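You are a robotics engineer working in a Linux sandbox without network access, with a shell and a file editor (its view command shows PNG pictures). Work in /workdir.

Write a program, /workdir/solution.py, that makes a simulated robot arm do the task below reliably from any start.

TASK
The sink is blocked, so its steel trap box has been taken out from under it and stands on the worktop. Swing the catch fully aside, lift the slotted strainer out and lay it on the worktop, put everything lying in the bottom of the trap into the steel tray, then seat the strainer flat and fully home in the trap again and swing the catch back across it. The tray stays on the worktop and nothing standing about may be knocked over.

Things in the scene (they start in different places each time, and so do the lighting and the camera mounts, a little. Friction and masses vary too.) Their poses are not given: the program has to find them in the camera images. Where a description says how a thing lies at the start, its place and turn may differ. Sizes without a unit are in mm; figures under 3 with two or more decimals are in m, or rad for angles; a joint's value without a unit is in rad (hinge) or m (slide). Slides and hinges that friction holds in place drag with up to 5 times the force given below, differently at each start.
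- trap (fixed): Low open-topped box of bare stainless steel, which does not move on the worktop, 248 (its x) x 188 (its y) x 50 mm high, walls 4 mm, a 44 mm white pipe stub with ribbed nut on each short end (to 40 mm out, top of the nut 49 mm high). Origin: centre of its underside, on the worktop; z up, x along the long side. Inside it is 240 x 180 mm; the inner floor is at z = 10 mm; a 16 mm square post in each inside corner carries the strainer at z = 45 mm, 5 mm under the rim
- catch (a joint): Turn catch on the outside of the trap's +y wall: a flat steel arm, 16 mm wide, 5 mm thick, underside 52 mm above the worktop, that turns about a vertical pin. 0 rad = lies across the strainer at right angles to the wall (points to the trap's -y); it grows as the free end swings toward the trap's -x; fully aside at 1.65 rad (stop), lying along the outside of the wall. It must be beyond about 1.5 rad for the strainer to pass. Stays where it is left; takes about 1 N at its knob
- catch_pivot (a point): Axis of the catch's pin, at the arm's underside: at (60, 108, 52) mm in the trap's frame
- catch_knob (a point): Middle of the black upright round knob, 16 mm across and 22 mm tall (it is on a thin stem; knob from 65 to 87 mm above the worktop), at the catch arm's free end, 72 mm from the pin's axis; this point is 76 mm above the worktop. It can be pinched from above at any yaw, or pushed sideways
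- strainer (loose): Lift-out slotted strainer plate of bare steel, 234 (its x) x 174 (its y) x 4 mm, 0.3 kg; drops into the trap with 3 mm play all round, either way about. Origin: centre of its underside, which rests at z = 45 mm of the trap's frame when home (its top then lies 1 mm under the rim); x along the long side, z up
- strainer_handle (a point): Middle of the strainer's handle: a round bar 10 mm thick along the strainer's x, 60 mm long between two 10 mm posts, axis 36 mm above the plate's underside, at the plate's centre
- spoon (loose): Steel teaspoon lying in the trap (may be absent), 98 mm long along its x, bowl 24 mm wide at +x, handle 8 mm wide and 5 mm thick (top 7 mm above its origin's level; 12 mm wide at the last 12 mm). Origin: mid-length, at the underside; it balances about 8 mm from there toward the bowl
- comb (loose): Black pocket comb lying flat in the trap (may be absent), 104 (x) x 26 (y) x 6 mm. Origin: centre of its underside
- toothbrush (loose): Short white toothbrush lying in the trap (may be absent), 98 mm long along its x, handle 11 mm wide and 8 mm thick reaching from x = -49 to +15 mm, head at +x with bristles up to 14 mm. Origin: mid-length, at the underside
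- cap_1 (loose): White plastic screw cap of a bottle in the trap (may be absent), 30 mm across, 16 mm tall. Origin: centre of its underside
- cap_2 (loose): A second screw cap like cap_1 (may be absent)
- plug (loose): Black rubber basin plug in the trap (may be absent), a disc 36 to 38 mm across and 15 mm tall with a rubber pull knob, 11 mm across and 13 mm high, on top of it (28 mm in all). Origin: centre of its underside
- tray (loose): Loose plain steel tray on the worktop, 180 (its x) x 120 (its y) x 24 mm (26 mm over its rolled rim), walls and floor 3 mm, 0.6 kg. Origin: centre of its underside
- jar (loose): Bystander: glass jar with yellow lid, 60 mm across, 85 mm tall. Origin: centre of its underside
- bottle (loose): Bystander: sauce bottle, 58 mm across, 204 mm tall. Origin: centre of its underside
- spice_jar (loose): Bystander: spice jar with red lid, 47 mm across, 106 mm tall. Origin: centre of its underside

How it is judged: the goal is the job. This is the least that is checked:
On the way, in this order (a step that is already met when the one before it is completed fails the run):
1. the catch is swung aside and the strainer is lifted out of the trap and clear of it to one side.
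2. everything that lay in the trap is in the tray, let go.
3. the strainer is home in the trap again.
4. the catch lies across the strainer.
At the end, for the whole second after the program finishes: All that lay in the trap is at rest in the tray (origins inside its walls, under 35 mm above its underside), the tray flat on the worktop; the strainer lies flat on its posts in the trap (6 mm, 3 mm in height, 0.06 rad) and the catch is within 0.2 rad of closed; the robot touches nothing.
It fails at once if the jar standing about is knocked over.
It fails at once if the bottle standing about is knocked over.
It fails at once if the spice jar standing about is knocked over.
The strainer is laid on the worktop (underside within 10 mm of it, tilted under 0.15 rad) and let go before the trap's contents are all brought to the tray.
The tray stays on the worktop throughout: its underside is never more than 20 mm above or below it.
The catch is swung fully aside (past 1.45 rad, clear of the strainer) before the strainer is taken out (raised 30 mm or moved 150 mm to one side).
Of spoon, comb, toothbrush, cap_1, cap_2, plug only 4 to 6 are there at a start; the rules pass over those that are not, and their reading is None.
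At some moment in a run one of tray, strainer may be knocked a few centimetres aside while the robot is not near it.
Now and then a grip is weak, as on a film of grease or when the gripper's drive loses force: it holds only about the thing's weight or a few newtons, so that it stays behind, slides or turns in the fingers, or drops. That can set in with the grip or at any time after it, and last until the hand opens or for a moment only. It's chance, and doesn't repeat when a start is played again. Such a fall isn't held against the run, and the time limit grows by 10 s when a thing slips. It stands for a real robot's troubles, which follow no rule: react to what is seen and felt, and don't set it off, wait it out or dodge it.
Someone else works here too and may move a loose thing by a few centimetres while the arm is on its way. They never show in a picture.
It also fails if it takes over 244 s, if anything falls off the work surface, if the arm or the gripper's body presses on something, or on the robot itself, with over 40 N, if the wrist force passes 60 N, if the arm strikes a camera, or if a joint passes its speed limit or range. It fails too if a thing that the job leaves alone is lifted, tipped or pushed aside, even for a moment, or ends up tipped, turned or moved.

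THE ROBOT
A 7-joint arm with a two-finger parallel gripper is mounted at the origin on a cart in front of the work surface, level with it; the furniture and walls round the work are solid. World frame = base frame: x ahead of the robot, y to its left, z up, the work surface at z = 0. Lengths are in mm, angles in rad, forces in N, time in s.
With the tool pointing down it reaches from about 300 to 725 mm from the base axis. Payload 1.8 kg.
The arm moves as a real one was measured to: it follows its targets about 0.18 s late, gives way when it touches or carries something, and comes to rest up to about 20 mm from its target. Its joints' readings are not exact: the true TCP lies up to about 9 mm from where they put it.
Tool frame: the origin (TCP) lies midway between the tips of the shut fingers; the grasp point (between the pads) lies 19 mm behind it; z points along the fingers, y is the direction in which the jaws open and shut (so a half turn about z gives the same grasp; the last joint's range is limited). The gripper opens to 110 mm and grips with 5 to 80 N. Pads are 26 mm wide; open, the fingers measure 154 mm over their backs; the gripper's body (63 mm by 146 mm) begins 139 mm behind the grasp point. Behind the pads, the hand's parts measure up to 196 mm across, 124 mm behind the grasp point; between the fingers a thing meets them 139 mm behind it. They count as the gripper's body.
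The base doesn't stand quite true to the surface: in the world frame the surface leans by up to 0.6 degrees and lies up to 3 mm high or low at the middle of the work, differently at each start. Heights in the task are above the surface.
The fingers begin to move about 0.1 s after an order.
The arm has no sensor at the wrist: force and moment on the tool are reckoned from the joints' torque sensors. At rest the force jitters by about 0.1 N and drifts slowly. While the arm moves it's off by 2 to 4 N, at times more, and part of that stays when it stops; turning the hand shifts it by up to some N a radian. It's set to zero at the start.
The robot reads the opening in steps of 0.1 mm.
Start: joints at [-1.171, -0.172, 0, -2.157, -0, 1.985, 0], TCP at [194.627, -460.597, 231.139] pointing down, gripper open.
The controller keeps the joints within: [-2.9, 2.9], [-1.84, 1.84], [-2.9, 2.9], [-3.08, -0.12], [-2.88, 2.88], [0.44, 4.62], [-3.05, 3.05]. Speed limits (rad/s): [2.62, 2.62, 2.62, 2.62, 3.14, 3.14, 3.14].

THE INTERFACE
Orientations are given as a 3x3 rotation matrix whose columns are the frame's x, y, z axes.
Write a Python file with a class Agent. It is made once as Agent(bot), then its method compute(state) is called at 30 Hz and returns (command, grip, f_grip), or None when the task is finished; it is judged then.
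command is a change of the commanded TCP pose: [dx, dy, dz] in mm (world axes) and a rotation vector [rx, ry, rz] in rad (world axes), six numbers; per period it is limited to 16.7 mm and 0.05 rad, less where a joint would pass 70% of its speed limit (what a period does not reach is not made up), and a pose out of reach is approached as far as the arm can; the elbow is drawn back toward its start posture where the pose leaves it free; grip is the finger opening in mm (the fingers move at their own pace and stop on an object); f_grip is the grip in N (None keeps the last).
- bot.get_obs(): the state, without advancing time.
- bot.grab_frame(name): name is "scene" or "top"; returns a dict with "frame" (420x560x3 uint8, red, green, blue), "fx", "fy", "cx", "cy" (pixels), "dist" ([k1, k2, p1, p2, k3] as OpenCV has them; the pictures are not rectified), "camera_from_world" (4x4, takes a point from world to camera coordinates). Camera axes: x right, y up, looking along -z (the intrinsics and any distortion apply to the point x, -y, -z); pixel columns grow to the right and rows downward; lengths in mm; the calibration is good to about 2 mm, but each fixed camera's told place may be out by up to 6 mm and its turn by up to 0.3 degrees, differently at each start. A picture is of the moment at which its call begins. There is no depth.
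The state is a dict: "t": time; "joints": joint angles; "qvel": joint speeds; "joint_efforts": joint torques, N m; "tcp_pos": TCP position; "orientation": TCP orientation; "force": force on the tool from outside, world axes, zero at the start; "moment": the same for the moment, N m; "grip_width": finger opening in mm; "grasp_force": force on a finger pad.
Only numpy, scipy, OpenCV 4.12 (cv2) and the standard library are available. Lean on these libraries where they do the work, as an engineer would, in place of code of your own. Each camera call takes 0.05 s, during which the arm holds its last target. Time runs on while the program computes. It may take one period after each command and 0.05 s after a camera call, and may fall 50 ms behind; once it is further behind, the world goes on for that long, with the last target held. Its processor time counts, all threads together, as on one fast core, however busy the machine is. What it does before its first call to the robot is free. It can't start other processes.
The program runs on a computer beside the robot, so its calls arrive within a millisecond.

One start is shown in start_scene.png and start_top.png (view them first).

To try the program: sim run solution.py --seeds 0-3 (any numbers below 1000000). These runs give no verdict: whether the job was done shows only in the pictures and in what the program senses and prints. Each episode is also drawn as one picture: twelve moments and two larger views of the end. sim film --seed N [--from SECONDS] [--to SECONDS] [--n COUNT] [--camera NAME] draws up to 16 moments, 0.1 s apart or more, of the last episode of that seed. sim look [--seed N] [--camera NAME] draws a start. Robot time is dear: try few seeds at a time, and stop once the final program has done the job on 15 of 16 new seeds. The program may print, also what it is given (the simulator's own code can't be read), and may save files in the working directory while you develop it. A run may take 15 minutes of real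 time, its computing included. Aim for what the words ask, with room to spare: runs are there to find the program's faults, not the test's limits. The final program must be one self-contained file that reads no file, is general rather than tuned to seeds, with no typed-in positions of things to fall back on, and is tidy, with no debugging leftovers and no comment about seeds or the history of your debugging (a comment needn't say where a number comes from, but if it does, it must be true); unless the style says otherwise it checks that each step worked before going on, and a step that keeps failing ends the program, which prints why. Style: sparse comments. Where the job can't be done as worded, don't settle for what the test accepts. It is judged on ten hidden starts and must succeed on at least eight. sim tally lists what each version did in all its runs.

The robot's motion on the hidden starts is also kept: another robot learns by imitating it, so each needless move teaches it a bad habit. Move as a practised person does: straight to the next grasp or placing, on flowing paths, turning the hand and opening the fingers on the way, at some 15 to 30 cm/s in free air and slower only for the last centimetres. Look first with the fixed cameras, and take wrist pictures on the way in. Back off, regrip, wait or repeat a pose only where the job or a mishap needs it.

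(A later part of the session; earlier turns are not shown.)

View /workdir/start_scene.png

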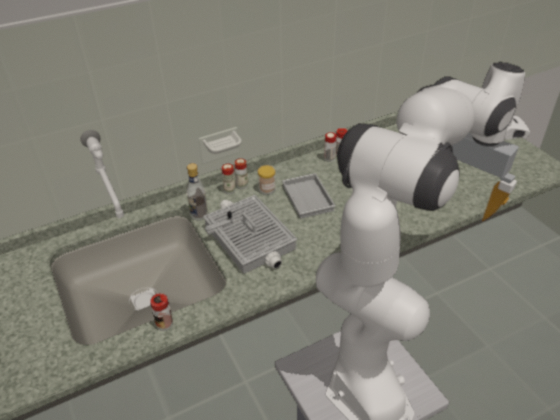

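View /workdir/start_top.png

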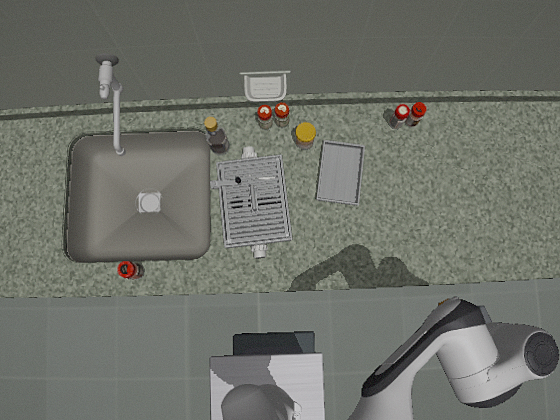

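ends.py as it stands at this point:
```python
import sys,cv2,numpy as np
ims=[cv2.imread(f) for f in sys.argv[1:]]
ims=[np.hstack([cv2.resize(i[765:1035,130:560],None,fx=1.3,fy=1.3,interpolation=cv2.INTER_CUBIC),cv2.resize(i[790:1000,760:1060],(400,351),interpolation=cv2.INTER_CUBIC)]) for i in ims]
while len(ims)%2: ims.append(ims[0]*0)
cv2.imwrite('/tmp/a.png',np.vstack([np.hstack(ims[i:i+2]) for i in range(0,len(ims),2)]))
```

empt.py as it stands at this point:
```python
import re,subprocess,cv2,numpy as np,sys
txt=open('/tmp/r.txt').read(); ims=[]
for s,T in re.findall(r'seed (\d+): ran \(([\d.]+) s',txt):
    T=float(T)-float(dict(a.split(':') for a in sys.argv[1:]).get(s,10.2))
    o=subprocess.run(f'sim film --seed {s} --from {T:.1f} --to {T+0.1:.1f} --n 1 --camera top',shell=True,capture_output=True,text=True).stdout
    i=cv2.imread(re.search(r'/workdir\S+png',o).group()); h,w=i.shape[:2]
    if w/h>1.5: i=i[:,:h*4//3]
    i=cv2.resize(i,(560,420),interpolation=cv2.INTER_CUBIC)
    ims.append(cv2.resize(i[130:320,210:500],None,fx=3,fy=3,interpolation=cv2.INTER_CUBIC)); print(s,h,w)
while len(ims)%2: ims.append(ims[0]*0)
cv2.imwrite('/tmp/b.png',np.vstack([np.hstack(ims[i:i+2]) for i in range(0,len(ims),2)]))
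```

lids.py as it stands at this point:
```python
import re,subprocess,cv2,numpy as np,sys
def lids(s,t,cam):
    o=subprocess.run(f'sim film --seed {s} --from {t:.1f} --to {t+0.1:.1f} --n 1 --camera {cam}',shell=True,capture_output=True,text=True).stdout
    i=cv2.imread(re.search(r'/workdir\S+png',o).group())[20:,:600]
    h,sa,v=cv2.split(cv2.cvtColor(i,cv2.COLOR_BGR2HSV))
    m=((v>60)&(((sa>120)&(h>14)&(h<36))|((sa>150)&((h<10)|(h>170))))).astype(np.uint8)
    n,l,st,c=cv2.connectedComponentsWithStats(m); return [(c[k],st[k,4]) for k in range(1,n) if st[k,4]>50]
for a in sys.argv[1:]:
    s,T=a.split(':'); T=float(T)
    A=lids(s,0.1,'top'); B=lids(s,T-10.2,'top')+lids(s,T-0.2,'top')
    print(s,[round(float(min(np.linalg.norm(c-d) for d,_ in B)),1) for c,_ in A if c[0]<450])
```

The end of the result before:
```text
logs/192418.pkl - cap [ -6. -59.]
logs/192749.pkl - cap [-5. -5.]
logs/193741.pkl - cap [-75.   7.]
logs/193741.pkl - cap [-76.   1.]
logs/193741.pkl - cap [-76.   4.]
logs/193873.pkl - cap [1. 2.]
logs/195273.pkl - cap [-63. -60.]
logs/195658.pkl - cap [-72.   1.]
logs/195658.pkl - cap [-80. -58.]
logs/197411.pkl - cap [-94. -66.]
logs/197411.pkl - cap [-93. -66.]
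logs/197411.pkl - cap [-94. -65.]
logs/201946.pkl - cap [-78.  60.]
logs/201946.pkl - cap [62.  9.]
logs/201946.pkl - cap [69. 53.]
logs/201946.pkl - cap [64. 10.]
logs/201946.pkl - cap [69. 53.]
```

```bash
cd /workdir && cat > chk.sh <<'E'
sim run solution.py --seeds $1 | tee /tmp/r.txt | grep -v drawn; python3 ends.py $(grep -o '/workdir/pics/film[^ ]*png' /tmp/r.txt); python3 empt.py >/dev/null; python3 lids.py $(sed -n 's/seed \([0-9]*\): ran (\([0-9.]*\) s.*/\1:\2/p' /tmp/r.txt)
E
sed -i 's/if c\[0\]<450\]/if c[0]<450 and not (c[0]>400 and c[1]>300)]/' lids.py; md5sum solution.py; sh chk.sh 72-75
```

View /tmp/a.png

View /tmp/b.png

```text
8f65455e1b316039d81405ee572bb42a  solution.py
seed 72: ran (56.76 s, 0.34 s of it while the program computed)
  peaks (forces smoothed over 0.04 s; joint_speed as a share of its limit): {'wrist_N': 12.52, 'joint_speed': 0.44}; upsets: ['tray was moved 23 mm at 9.3 s', 'strainer knocked at 28.9 s']
seed 73: ran (47.87 s, 0.22 s of it while the program computed)
  peaks (forces smoothed over 0.04 s; joint_speed as a share of its limit): {'wrist_N': 12.18, 'joint_speed': 0.52}; upsets: ['strainer knocked at 12.9 s']
seed 74: ran (45.75 s, 0.3 s of it while the program computed)
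  peaks (forces smoothed over 0.04 s; joint_speed as a share of its limit): {'wrist_N': 13.5, 'joint_speed': 0.52}; upsets: ['tray knocked at 29.1 s']
seed 75: ran (48.02 s, 0.32 s of it while the program computed)
  peaks (forces smoothed over 0.04 s; joint_speed as a share of its limit): {'wrist_N': 14.76, 'joint_speed': 0.55}; upsets: ['tray was moved 33 mm at 9.2 s']
  printed:
    26.0 s, while trying to bring a thing to the tray: the grip was weak
4 run
72 [0.0, 0.0, 0.0, 0.0, 0.0, 0.0, 0.0]
73 [0.0, 0.0, 0.0, 0.0, 0.0, 0.0, 0.0]
74 [0.0, 0.0, 0.0, 0.0, 0.0, 0.0, 0.0]
75 [0.0, 0.0, 0.0, 0.0, 0.0, 0.0, 0.0]
```

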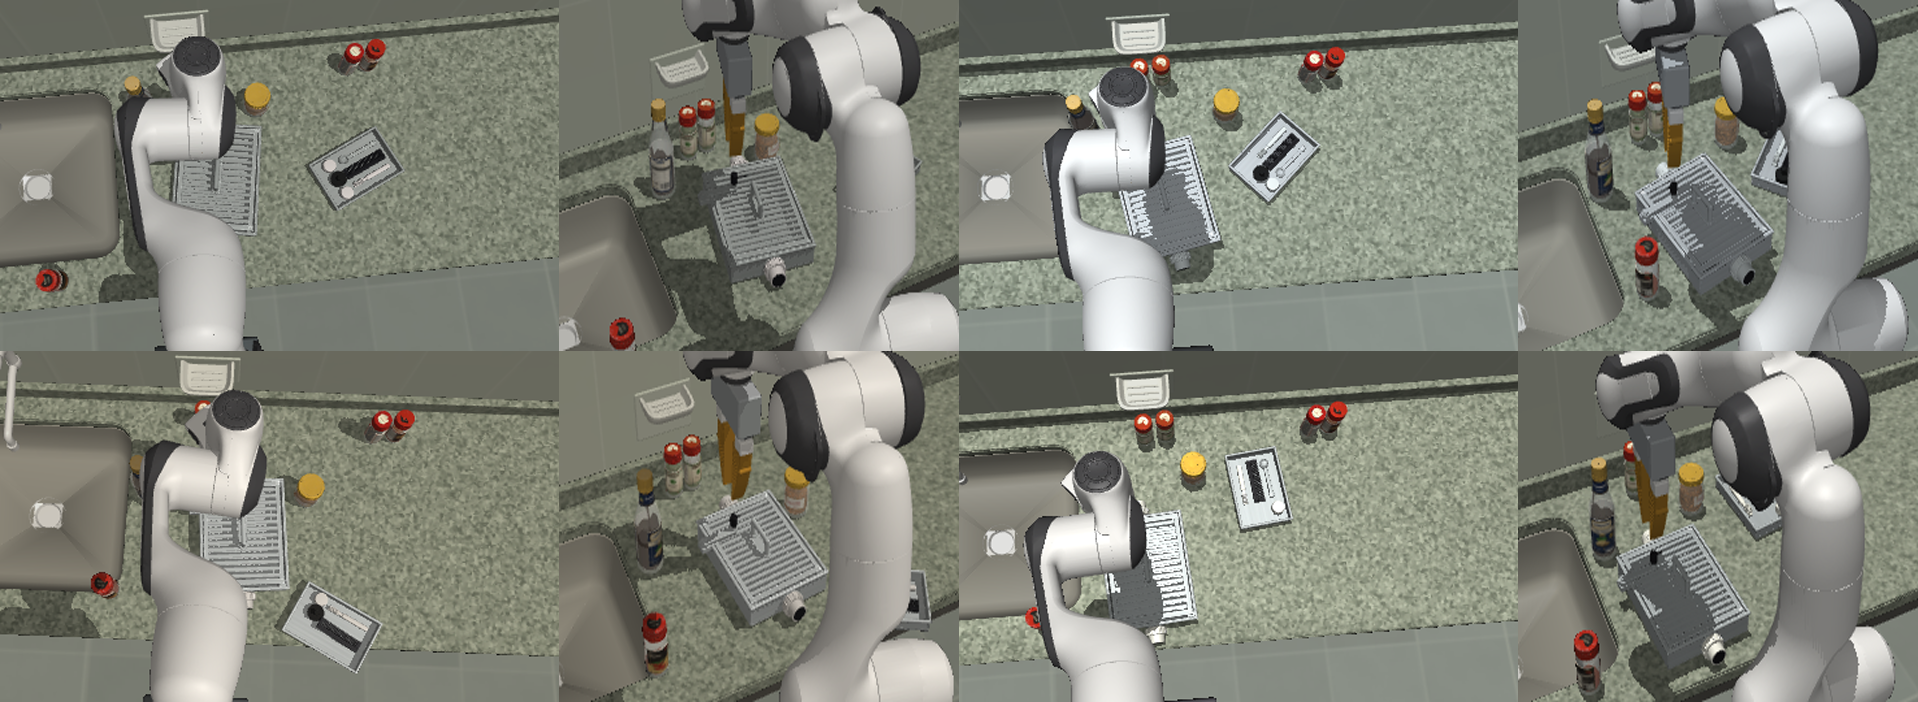

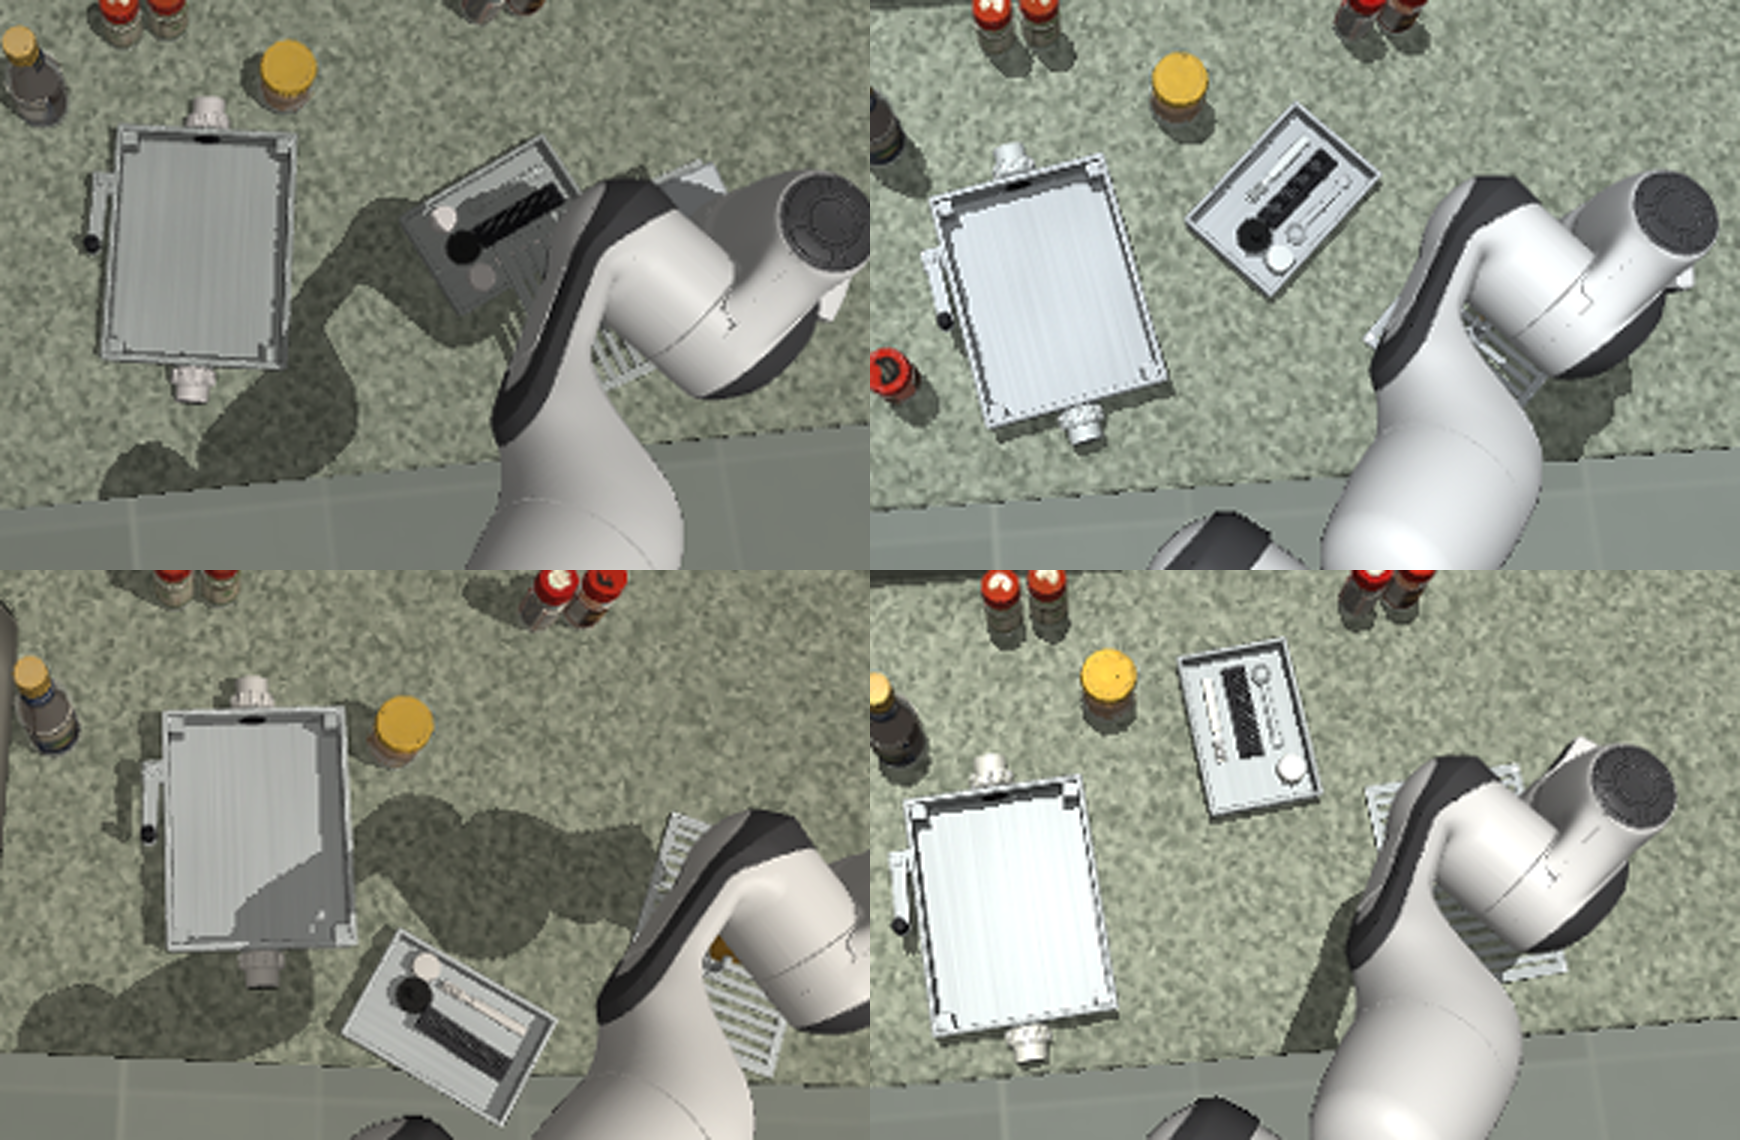

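```bash
cd /workdir && sh chk.sh 76-79
```

View /tmp/a.png

View /tmp/b.png

```text
seed 76: ran (45.78 s, 0.29 s of it while the program computed)
  peaks (forces smoothed over 0.04 s; joint_speed as a share of its limit): {'wrist_N': 13.46, 'joint_speed': 0.56}; upsets: ['tray was moved 20 mm at 9.6 s']
seed 77: ran (60.14 s, 0.36 s of it while the program computed)
  peaks (forces smoothed over 0.04 s; joint_speed as a share of its limit): {'wrist_N': 14.68, 'joint_speed': 0.54}; upsets: ['tray knocked at 14.3 s']
seed 78: ran (51.66 s, 0.34 s of it while the program computed)
  peaks (forces smoothed over 0.04 s; joint_speed as a share of its limit): {'wrist_N': 12.66, 'joint_speed': 0.55}
seed 79: ran (47.28 s, 0.37 s of it while the program computed)
  peaks (forces smoothed over 0.04 s; joint_speed as a share of its limit): {'wrist_N': 11.5, 'joint_speed': 0.5}; upsets: ['tray was moved 28 mm at 6.9 s', 'strainer knocked at 27.8 s']
4 run
76 [0.0, 0.0, 0.0, 0.0, 0.0, 0.0, 0.0]
77 [0.0, 0.0, 0.0, 0.0, 0.0, 0.0, 0.2]
78 [0.0, 0.0, 0.0, 0.0, 0.0, 0.0]
79 [0.0, 0.0, 0.0, 0.0, 0.0, 0.0, 0.0]
```

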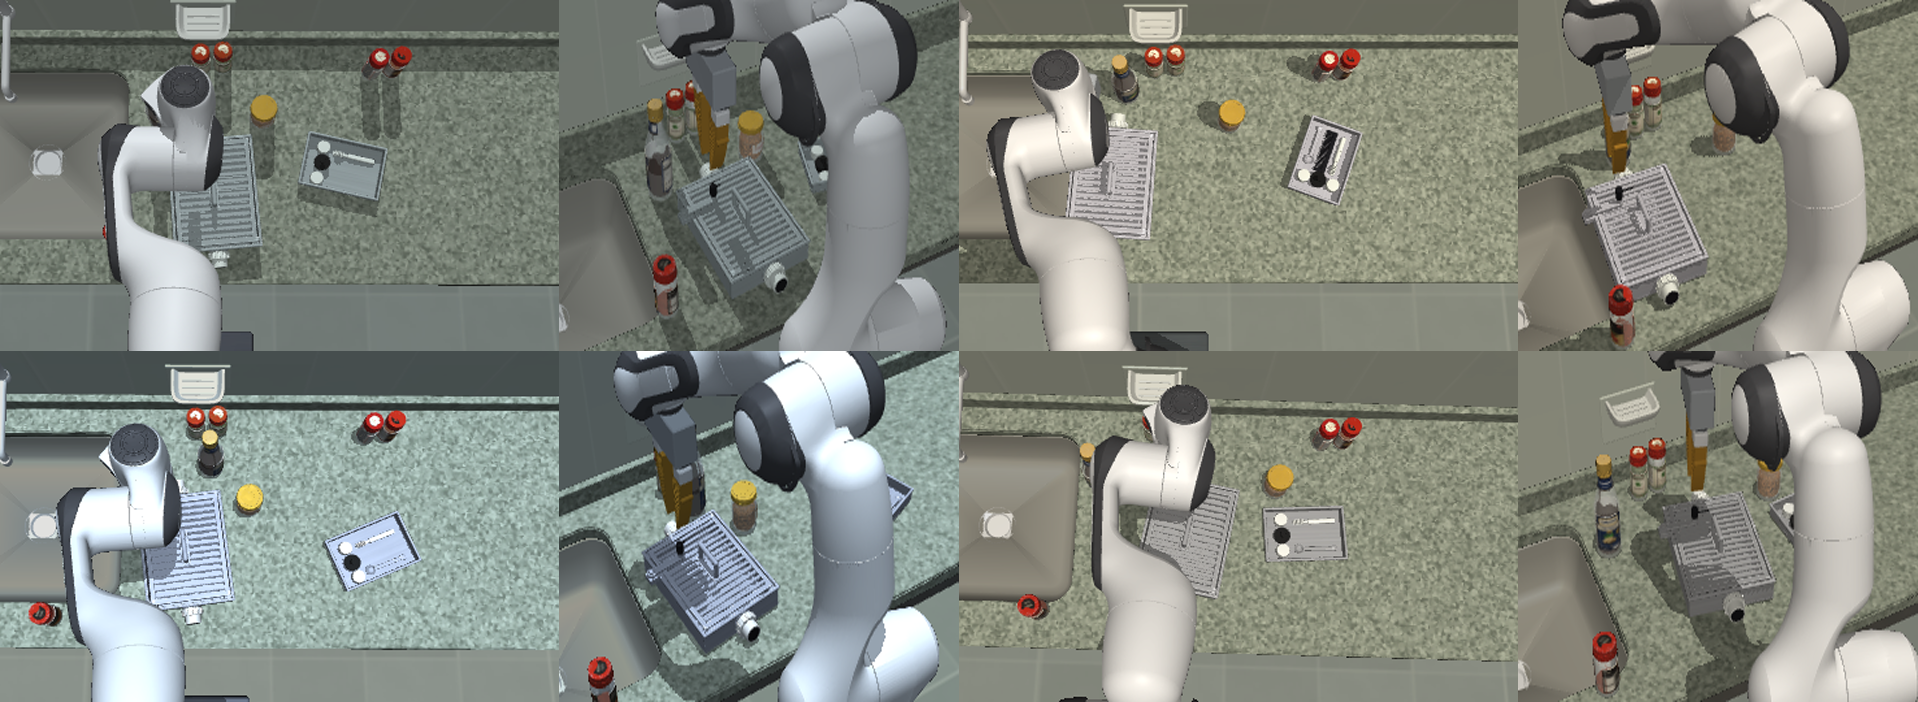

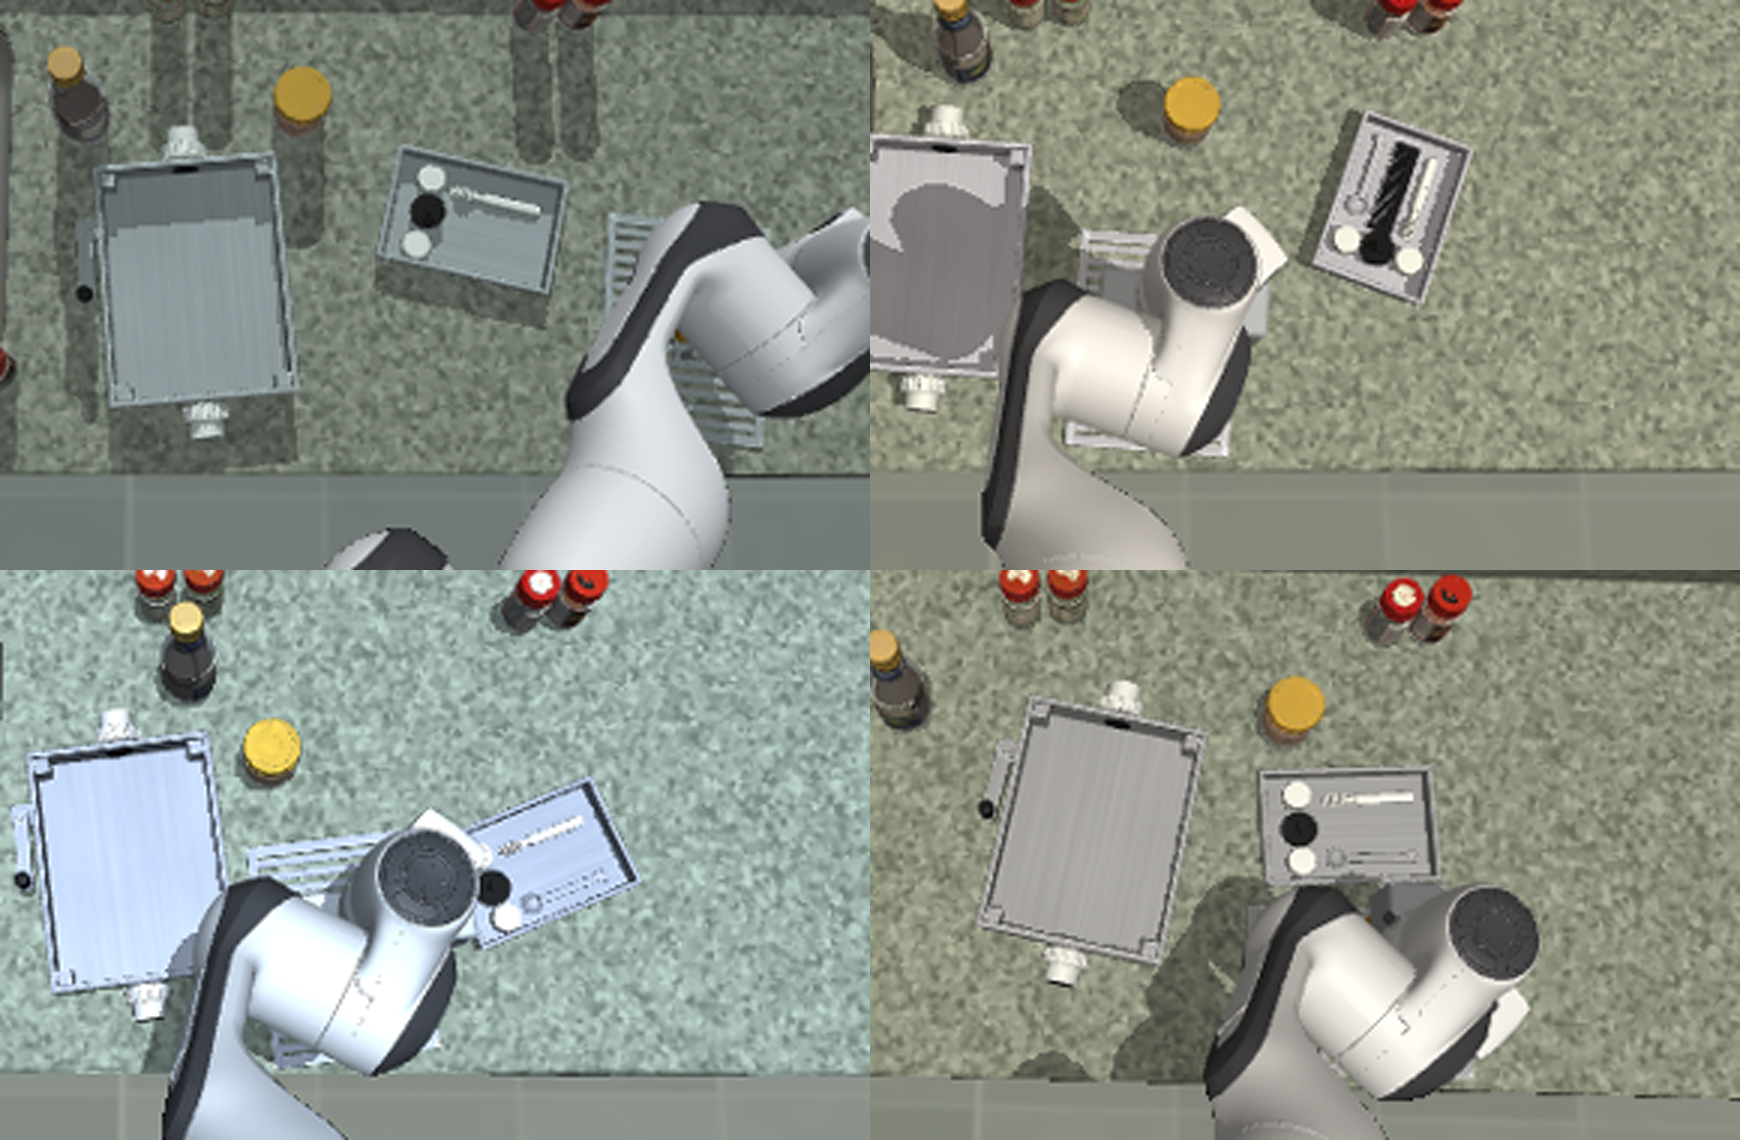

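```bash
cd /workdir && sh chk.sh 80-83
```

View /tmp/a.png

View /tmp/b.png

```text
seed 80: ran (51.55 s, 0.17 s of it while the program computed)
  peaks (forces smoothed over 0.04 s; joint_speed as a share of its limit): {'wrist_N': 12.65, 'joint_speed': 0.44}; upsets: ['tray was moved 27 mm at 9.1 s']
seed 81: ran (44.38 s, 0.33 s of it while the program computed)
  peaks (forces smoothed over 0.04 s; joint_speed as a share of its limit): {'wrist_N': 12.09, 'joint_speed': 0.49}
seed 82: ran (54.75 s, 0.47 s of it while the program computed)
  peaks (forces smoothed over 0.04 s; joint_speed as a share of its limit): {'wrist_N': 7.6, 'joint_speed': 0.57}; upsets: ['tray was moved 34 mm at 9.2 s', 'strainer knocked at 26.6 s']
  printed:
    20.9 s, while trying to bring a thing to the tray: the grip was weak
    33.1 s, while trying to bring a thing to the tray: the grip was weak
seed 83: ran (55.52 s, 0.17 s of it while the program computed)
  peaks (forces smoothed over 0.04 s; joint_speed as a share of its limit): {'wrist_N': 14.12, 'joint_speed': 0.53}; upsets: ['tray was moved 24 mm at 9.7 s', 'tray knocked at 21.3 s']
4 run
80 [0.0, 0.0, 0.0, 0.0, 0.0, 0.0, 0.0]
81 [0.0, 0.0, 0.0, 0.0, 0.0, 0.0, 0.0]
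82 [0.0, 0.0, 0.0, 0.0, 0.0, 0.0]
83 [0.0, 0.0, 0.0, 0.0, 0.0, 28.5, 0.0]
```

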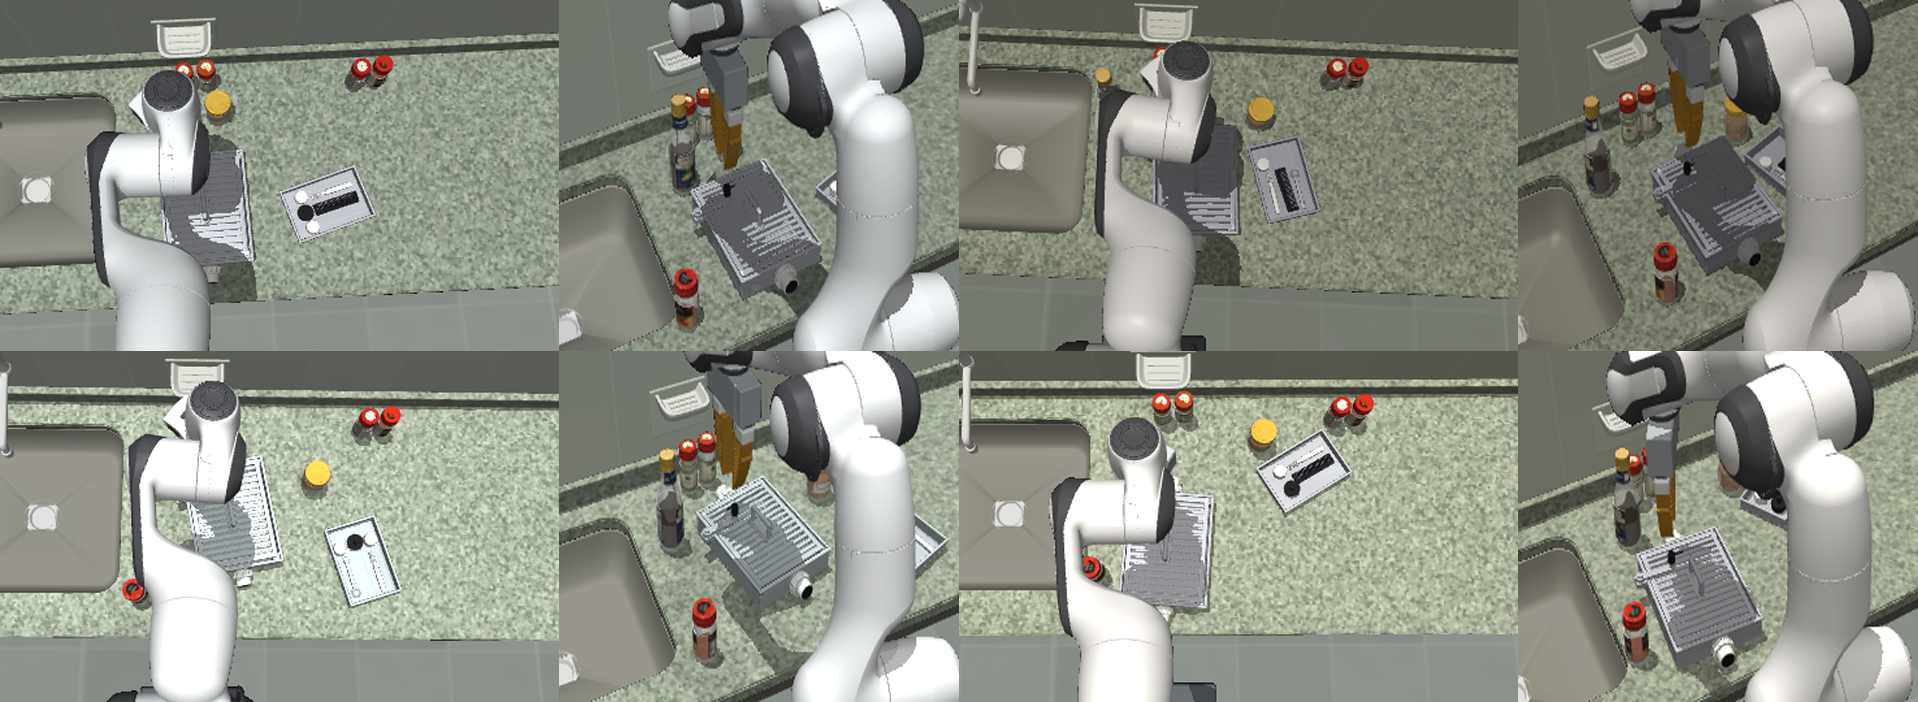

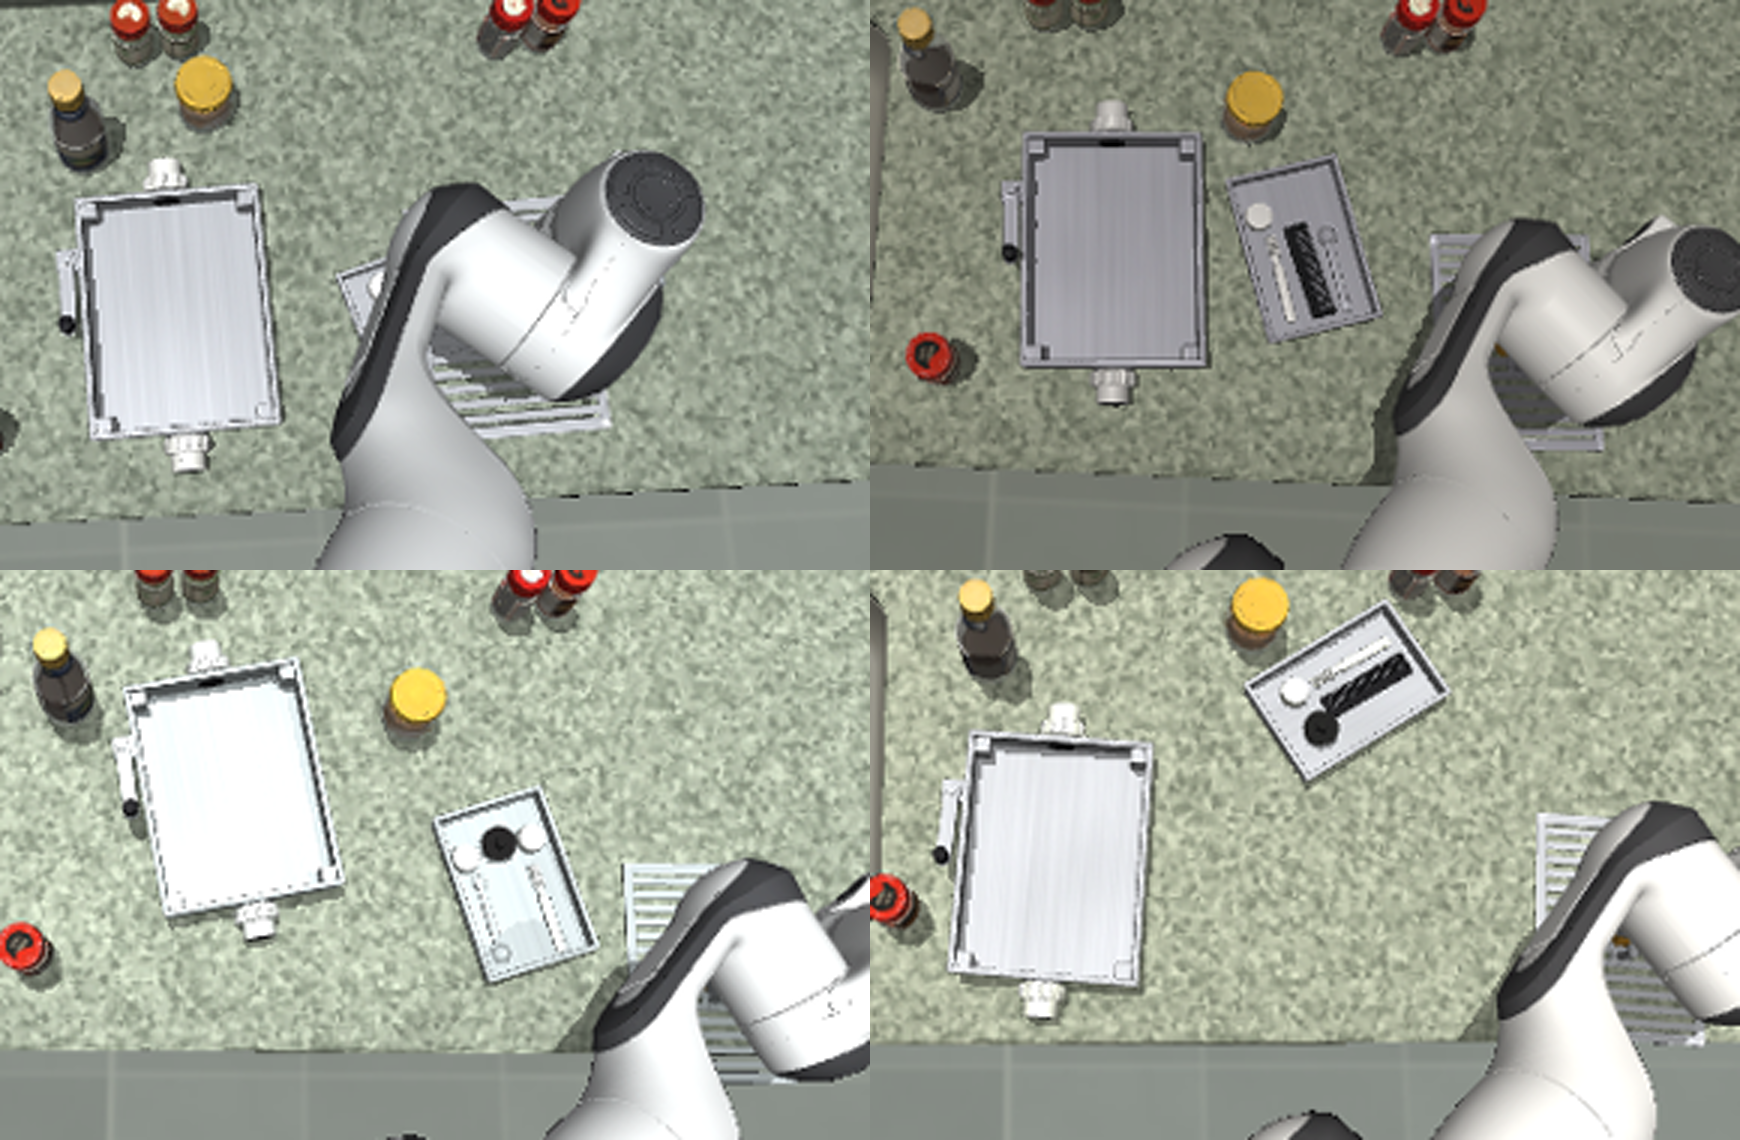

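```bash
cd /workdir && python3 - <<'E'
import sys; sys.argv=['x']
exec(open('lids.py').read())
for t in (0.1,13,19.5,20.6,21.1,21.4,21.7,22,22.6,26,31,45,55):
    print(t,[(c.round(1).tolist(),int(a)) for c,a in lids(83,t,'top') if a>200 and c[0]<420])
E
sim film --seed 83 --from 21.1 --to 22 --n 4 --camera top | tee /tmp/f.txt; cp $(grep -o '/workdir.*png' /tmp/f.txt) /tmp/c.png; sh chk.sh 84-87
```

View /tmp/c.png

View /tmp/a.png

View /tmp/b.png

```text
0.1 [([374.6, 158.3], 340)]
13 [([374.6, 158.3], 340)]
19.5 [([374.6, 158.3], 340)]
20.6 [([374.6, 158.3], 340)]
21.1 [([374.6, 158.3], 340)]
21.4 [([374.6, 158.3], 340)]
21.7 [([366.5, 134.6], 333)]
22 [([363.8, 132.1], 333)]
22.6 [([363.8, 132.1], 333)]
26 []
31 []
45 [([363.7, 131.9], 328)]
55 [([363.7, 131.9], 328)]
picture: /workdir/pics/part_205_83.png
seed 84: ran (52.38 s, 0.15 s of it while the program computed)
  peaks (forces smoothed over 0.04 s; joint_speed as a share of its limit): {'wrist_N': 8.46, 'joint_speed': 0.43}; upsets: ['strainer knocked at 26.0 s']
  printed:
    9.3 s, while trying to lay the strainer on the worktop: the grip was weak
seed 85: ran (52.49 s, 0.12 s of it while the program computed)
  peaks (forces smoothed over 0.04 s; joint_speed as a share of its limit): {'wrist_N': 9.9, 'joint_speed': 0.56}
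  printed:
    9.0 s, while trying to lay the strainer on the worktop: the grip was weak
    17.5 s, while trying to bring a thing to the tray: the grip was weak
    23.8 s, while trying to bring a thing to the tray: the grip was weak
seed 86: ran (63.34 s, 0.24 s of it while the program computed)
  peaks (forces smoothed over 0.04 s; joint_speed as a share of its limit): {'wrist_N': 8.49, 'joint_speed': 0.44}; upsets: ['strainer knocked at 13.9 s']
  printed:
    23.0 s, while trying to bring a thing to the tray: the grip was weak
seed 87: ran (50.98 s, 0.24 s of it while the program computed)
  peaks (forces smoothed over 0.04 s; joint_speed as a share of its limit): {'wrist_N': 12.78, 'joint_speed': 0.59}; upsets: ['tray was moved 30 mm at 1.7 s', 'tray knocked at 13.7 s']
4 run
84 [0.0, 0.0, 0.0, 0.0, 0.0, 0.0, 0.0]
85 [0.0, 0.0, 0.0, 0.0, 0.0, 0.0, 0.0]
86 [0.0, 0.0, 0.0, 0.0, 0.0, 0.0, 0.0]
87 [0.0, 0.0, 0.0, 0.0, 0.0, 0.0, 0.0]
```

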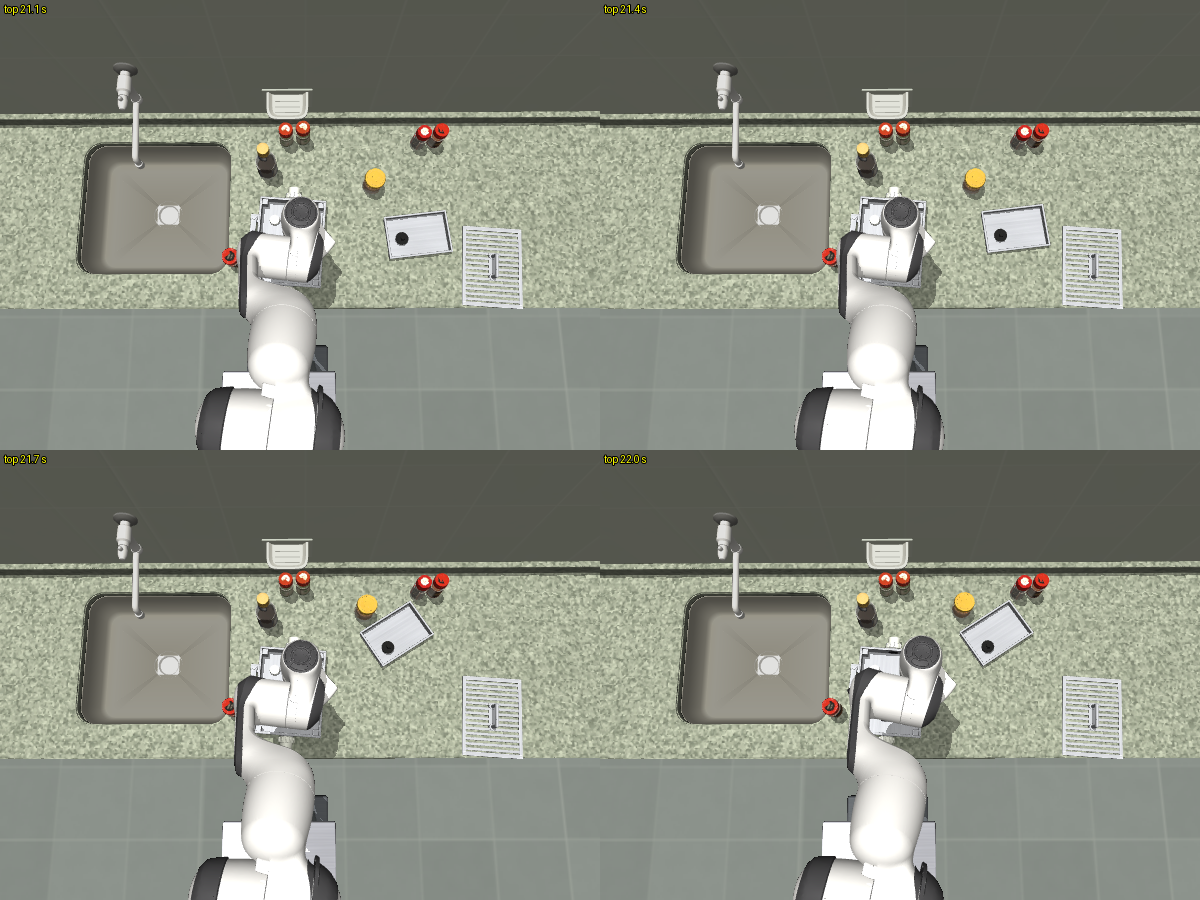

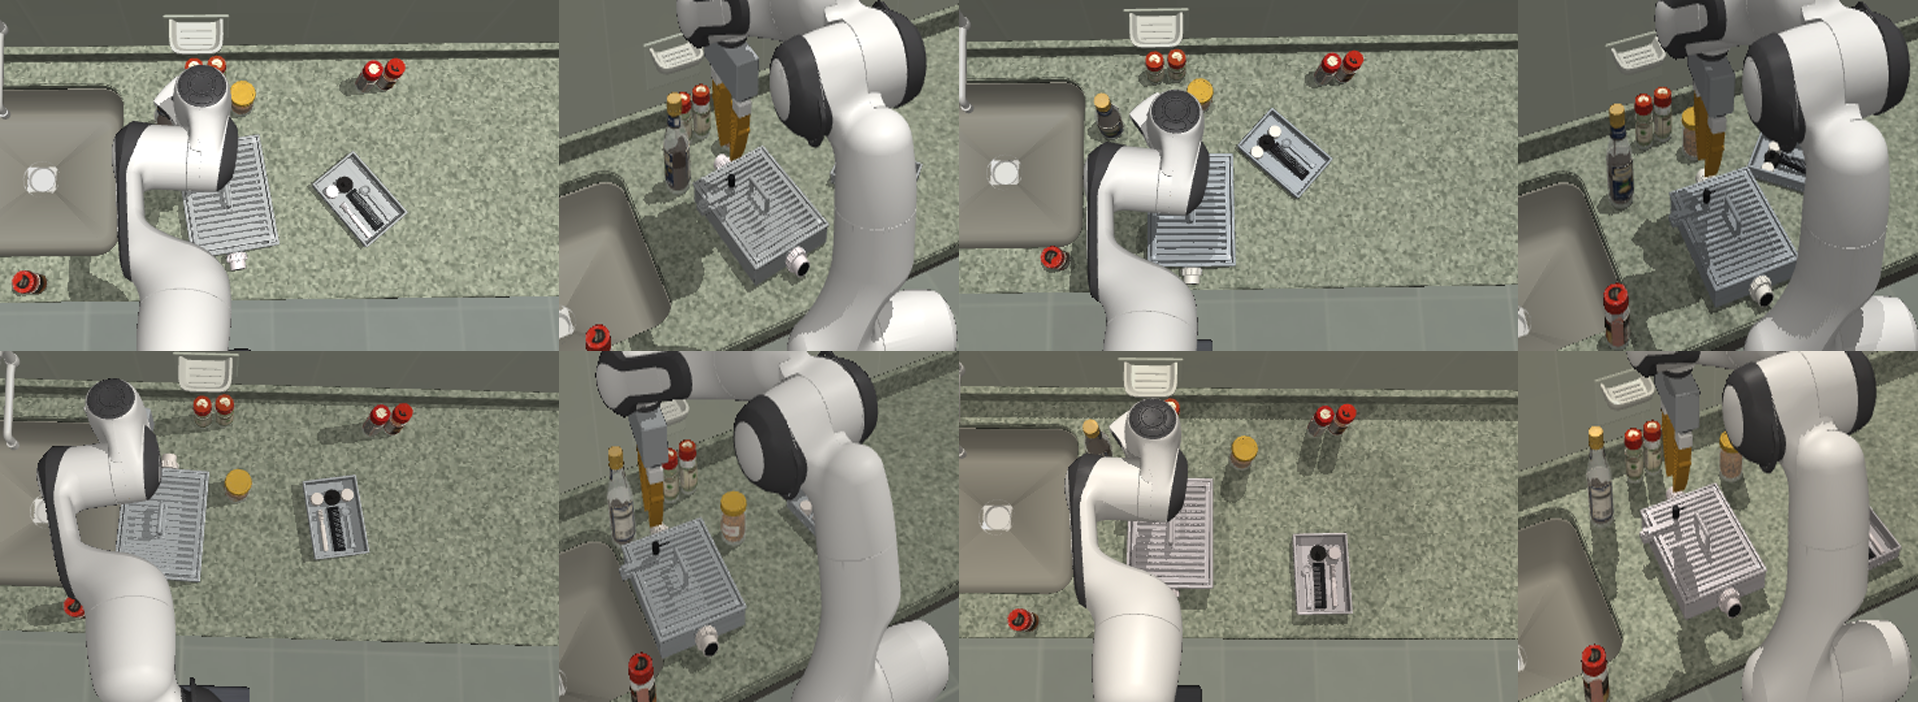

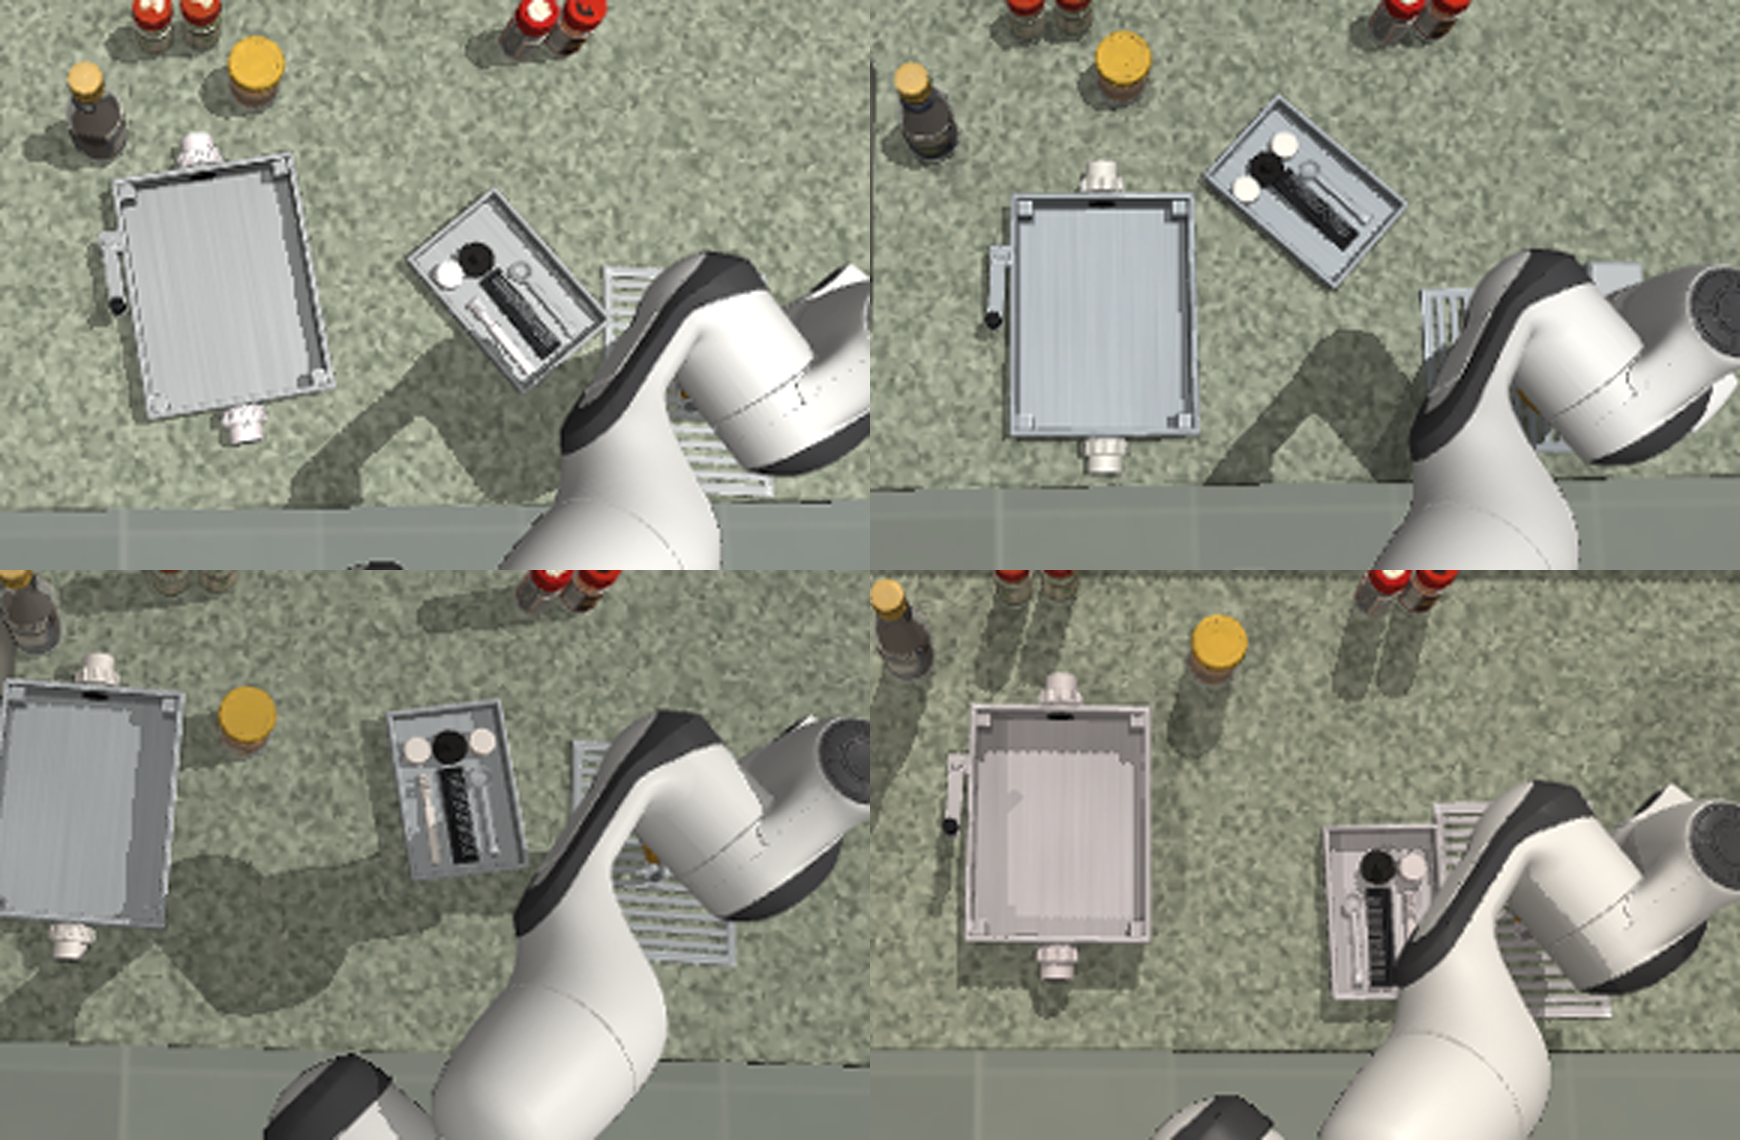

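```bash
cd /workdir && md5sum solution.py; wc -l solution.py; grep -n "^import\|^from\|print(\|open(\|seed\|DBG" solution.py; python3 -m pyflakes solution.py; grep -n "#" solution.py | cut -c1-150; sim tally | tail -30
```

```text
8f65455e1b316039d81405ee572bb42a  solution.py
1842 solution.py
7:from copy import copy
8:from dataclasses import dataclass, replace
10:import cv2
11:import numpy as np
12:from scipy.optimize import least_squares
13:from scipy.spatial.transform import Rotation
14:from scipy.special import ndtr
1219:            print("Stopped:", failure)
1242:                print(f"{self.arm.t:.1f} s, while trying to {purpose}: {trouble}")
29:LIP = 2.5  # overhang of the rolled rims, as it shows in the pictures
203:        # Blue over green tells steel from the worktop, in light and in shadow alike.
418:    pose: np.ndarray  # x along its length
421:    floor: float  # the level it lies on
422:    whole: bool = True  # seen in full, with room round it
539:    # A patch of light is bright too, but it has the steel's tint and is no brighter than lit steel.
556:    # A deep shadow is dark too, but it is broad, and black things in it are darker still.
583:    # In glare the white things may show by their outlines alone, and tint can mislead.
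615:        # Only one long side carries the catch's bracket.
632:        self.in_tray = []  # in the tray's frame
633:        self.misses = []  # where the fingers have shut on nothing
636:        self.dropped = None  # the last thing to fall near the strainer
643:        # The scene camera is moved so that it agrees with the top camera about the trap.
651:        # It sees the knob's path at a slant, so its reading of the catch is checked against the top camera's too.
797:        # A knock can send the strainer some centimetres, so it is kept well away from what stands about.
846:        # What stays in the picture though the fingers keep passing through it is a reflection.
850:        # Things can fade in a shadow, so one is struck off only when it is seen again, there or elsewhere.
934:    # A rim only guides the tapered fingers, so it may come closer than the rest.
1058:    # The arm's response, fitted to recorded moves; in mm, rad, N and s.
1064:    # What remains, in the directions outward, sideways and up: lead per acceleration and per speed.
1075:        self.offset = np.zeros(4)  # the arm's readings minus the world
1077:        self.tilts, self.tilting = np.zeros((2, 2)), None  # from and to, in step with that stroke
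1079:        self.firm = np.eye(3)  # the directions in which errors are corrected; in the others the hand yields
1162:            # So large an error with nothing in the way means that the robot has cut commands short.
1189:USUAL_STRETCH = 1.008 - 0.011j  # scale and turn from the camera's measures to the arm's, until measured
1190:SIGHTED_LOW = 2.2  # the outline fit puts the fingers this much too low
1191:CARRY = RIM + 55  # high enough for a strainer that slides down the pads to pass
1192:EMPTY = 1.2  # the fingers give a little, so a thing reads some millimetres thinner than it is
1201:        self.holding = None  # the finger opening under which the thing held counts as lost
1202:        self.taken_at = None  # the hand's pose and opening when it took the thing, until it has moved off
1203:        self.obstructed = False  # the last reach for a thing was stopped short
1204:        self.weakened = False  # the grip has lost force since the fingers shut
1208:        # Away from the trap the arm's and the camera's measures drift apart; the parked strainer shows how.
1223:    # The job
1246:    # The catch
1332:    # The strainer
1520:    # The trap's contents
1652:    # Seeing
1709:    # Moving
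versions 1-15: 60 runs
version 16, dev.py: 4 runs, on seeds 37-40; peak wrist force 46 N, highest fall 1 mm
version 17, dev.py: 2 runs, on seeds 37,39; peak wrist force 15 N, highest fall 0 mm
version 18, dev.py: 3 runs, on seeds 41-43; peak wrist force 20 N, highest fall 5 mm
version 19, dev.py: 3 runs, on seeds 41-43; peak wrist force 22 N, highest fall 13 mm
version 20, dev.py: 3 runs, on seeds 41-43; peak wrist force 12 N, highest fall 3 mm
version 21, dev.py: 4 runs, on seeds 41-42,44-45; peak wrist force 21 N, highest fall 3 mm
version 22, solution.py: 16 runs, on seeds 46-61; peak wrist force 16 N, highest fall 5 mm
version 23, solution.py: 8 runs, on seeds 59,62-68; peak wrist force 18 N, highest fall 1 mm
version 24, dev.py: 1 runs, on seeds 67; peak wrist force 11 N, highest fall 2 mm
version 25, solution.py: 4 runs, on seeds 67,69-71; peak wrist force 16 N, highest fall 7 mm
version 26, dev.py: 2 runs, on seeds 67,69; peak wrist force 20 N, highest fall 0 mm
version 27, solution.py as it stands: 16 runs, on seeds 72-87; peak wrist force 15 N, highest fall 3 mm
```

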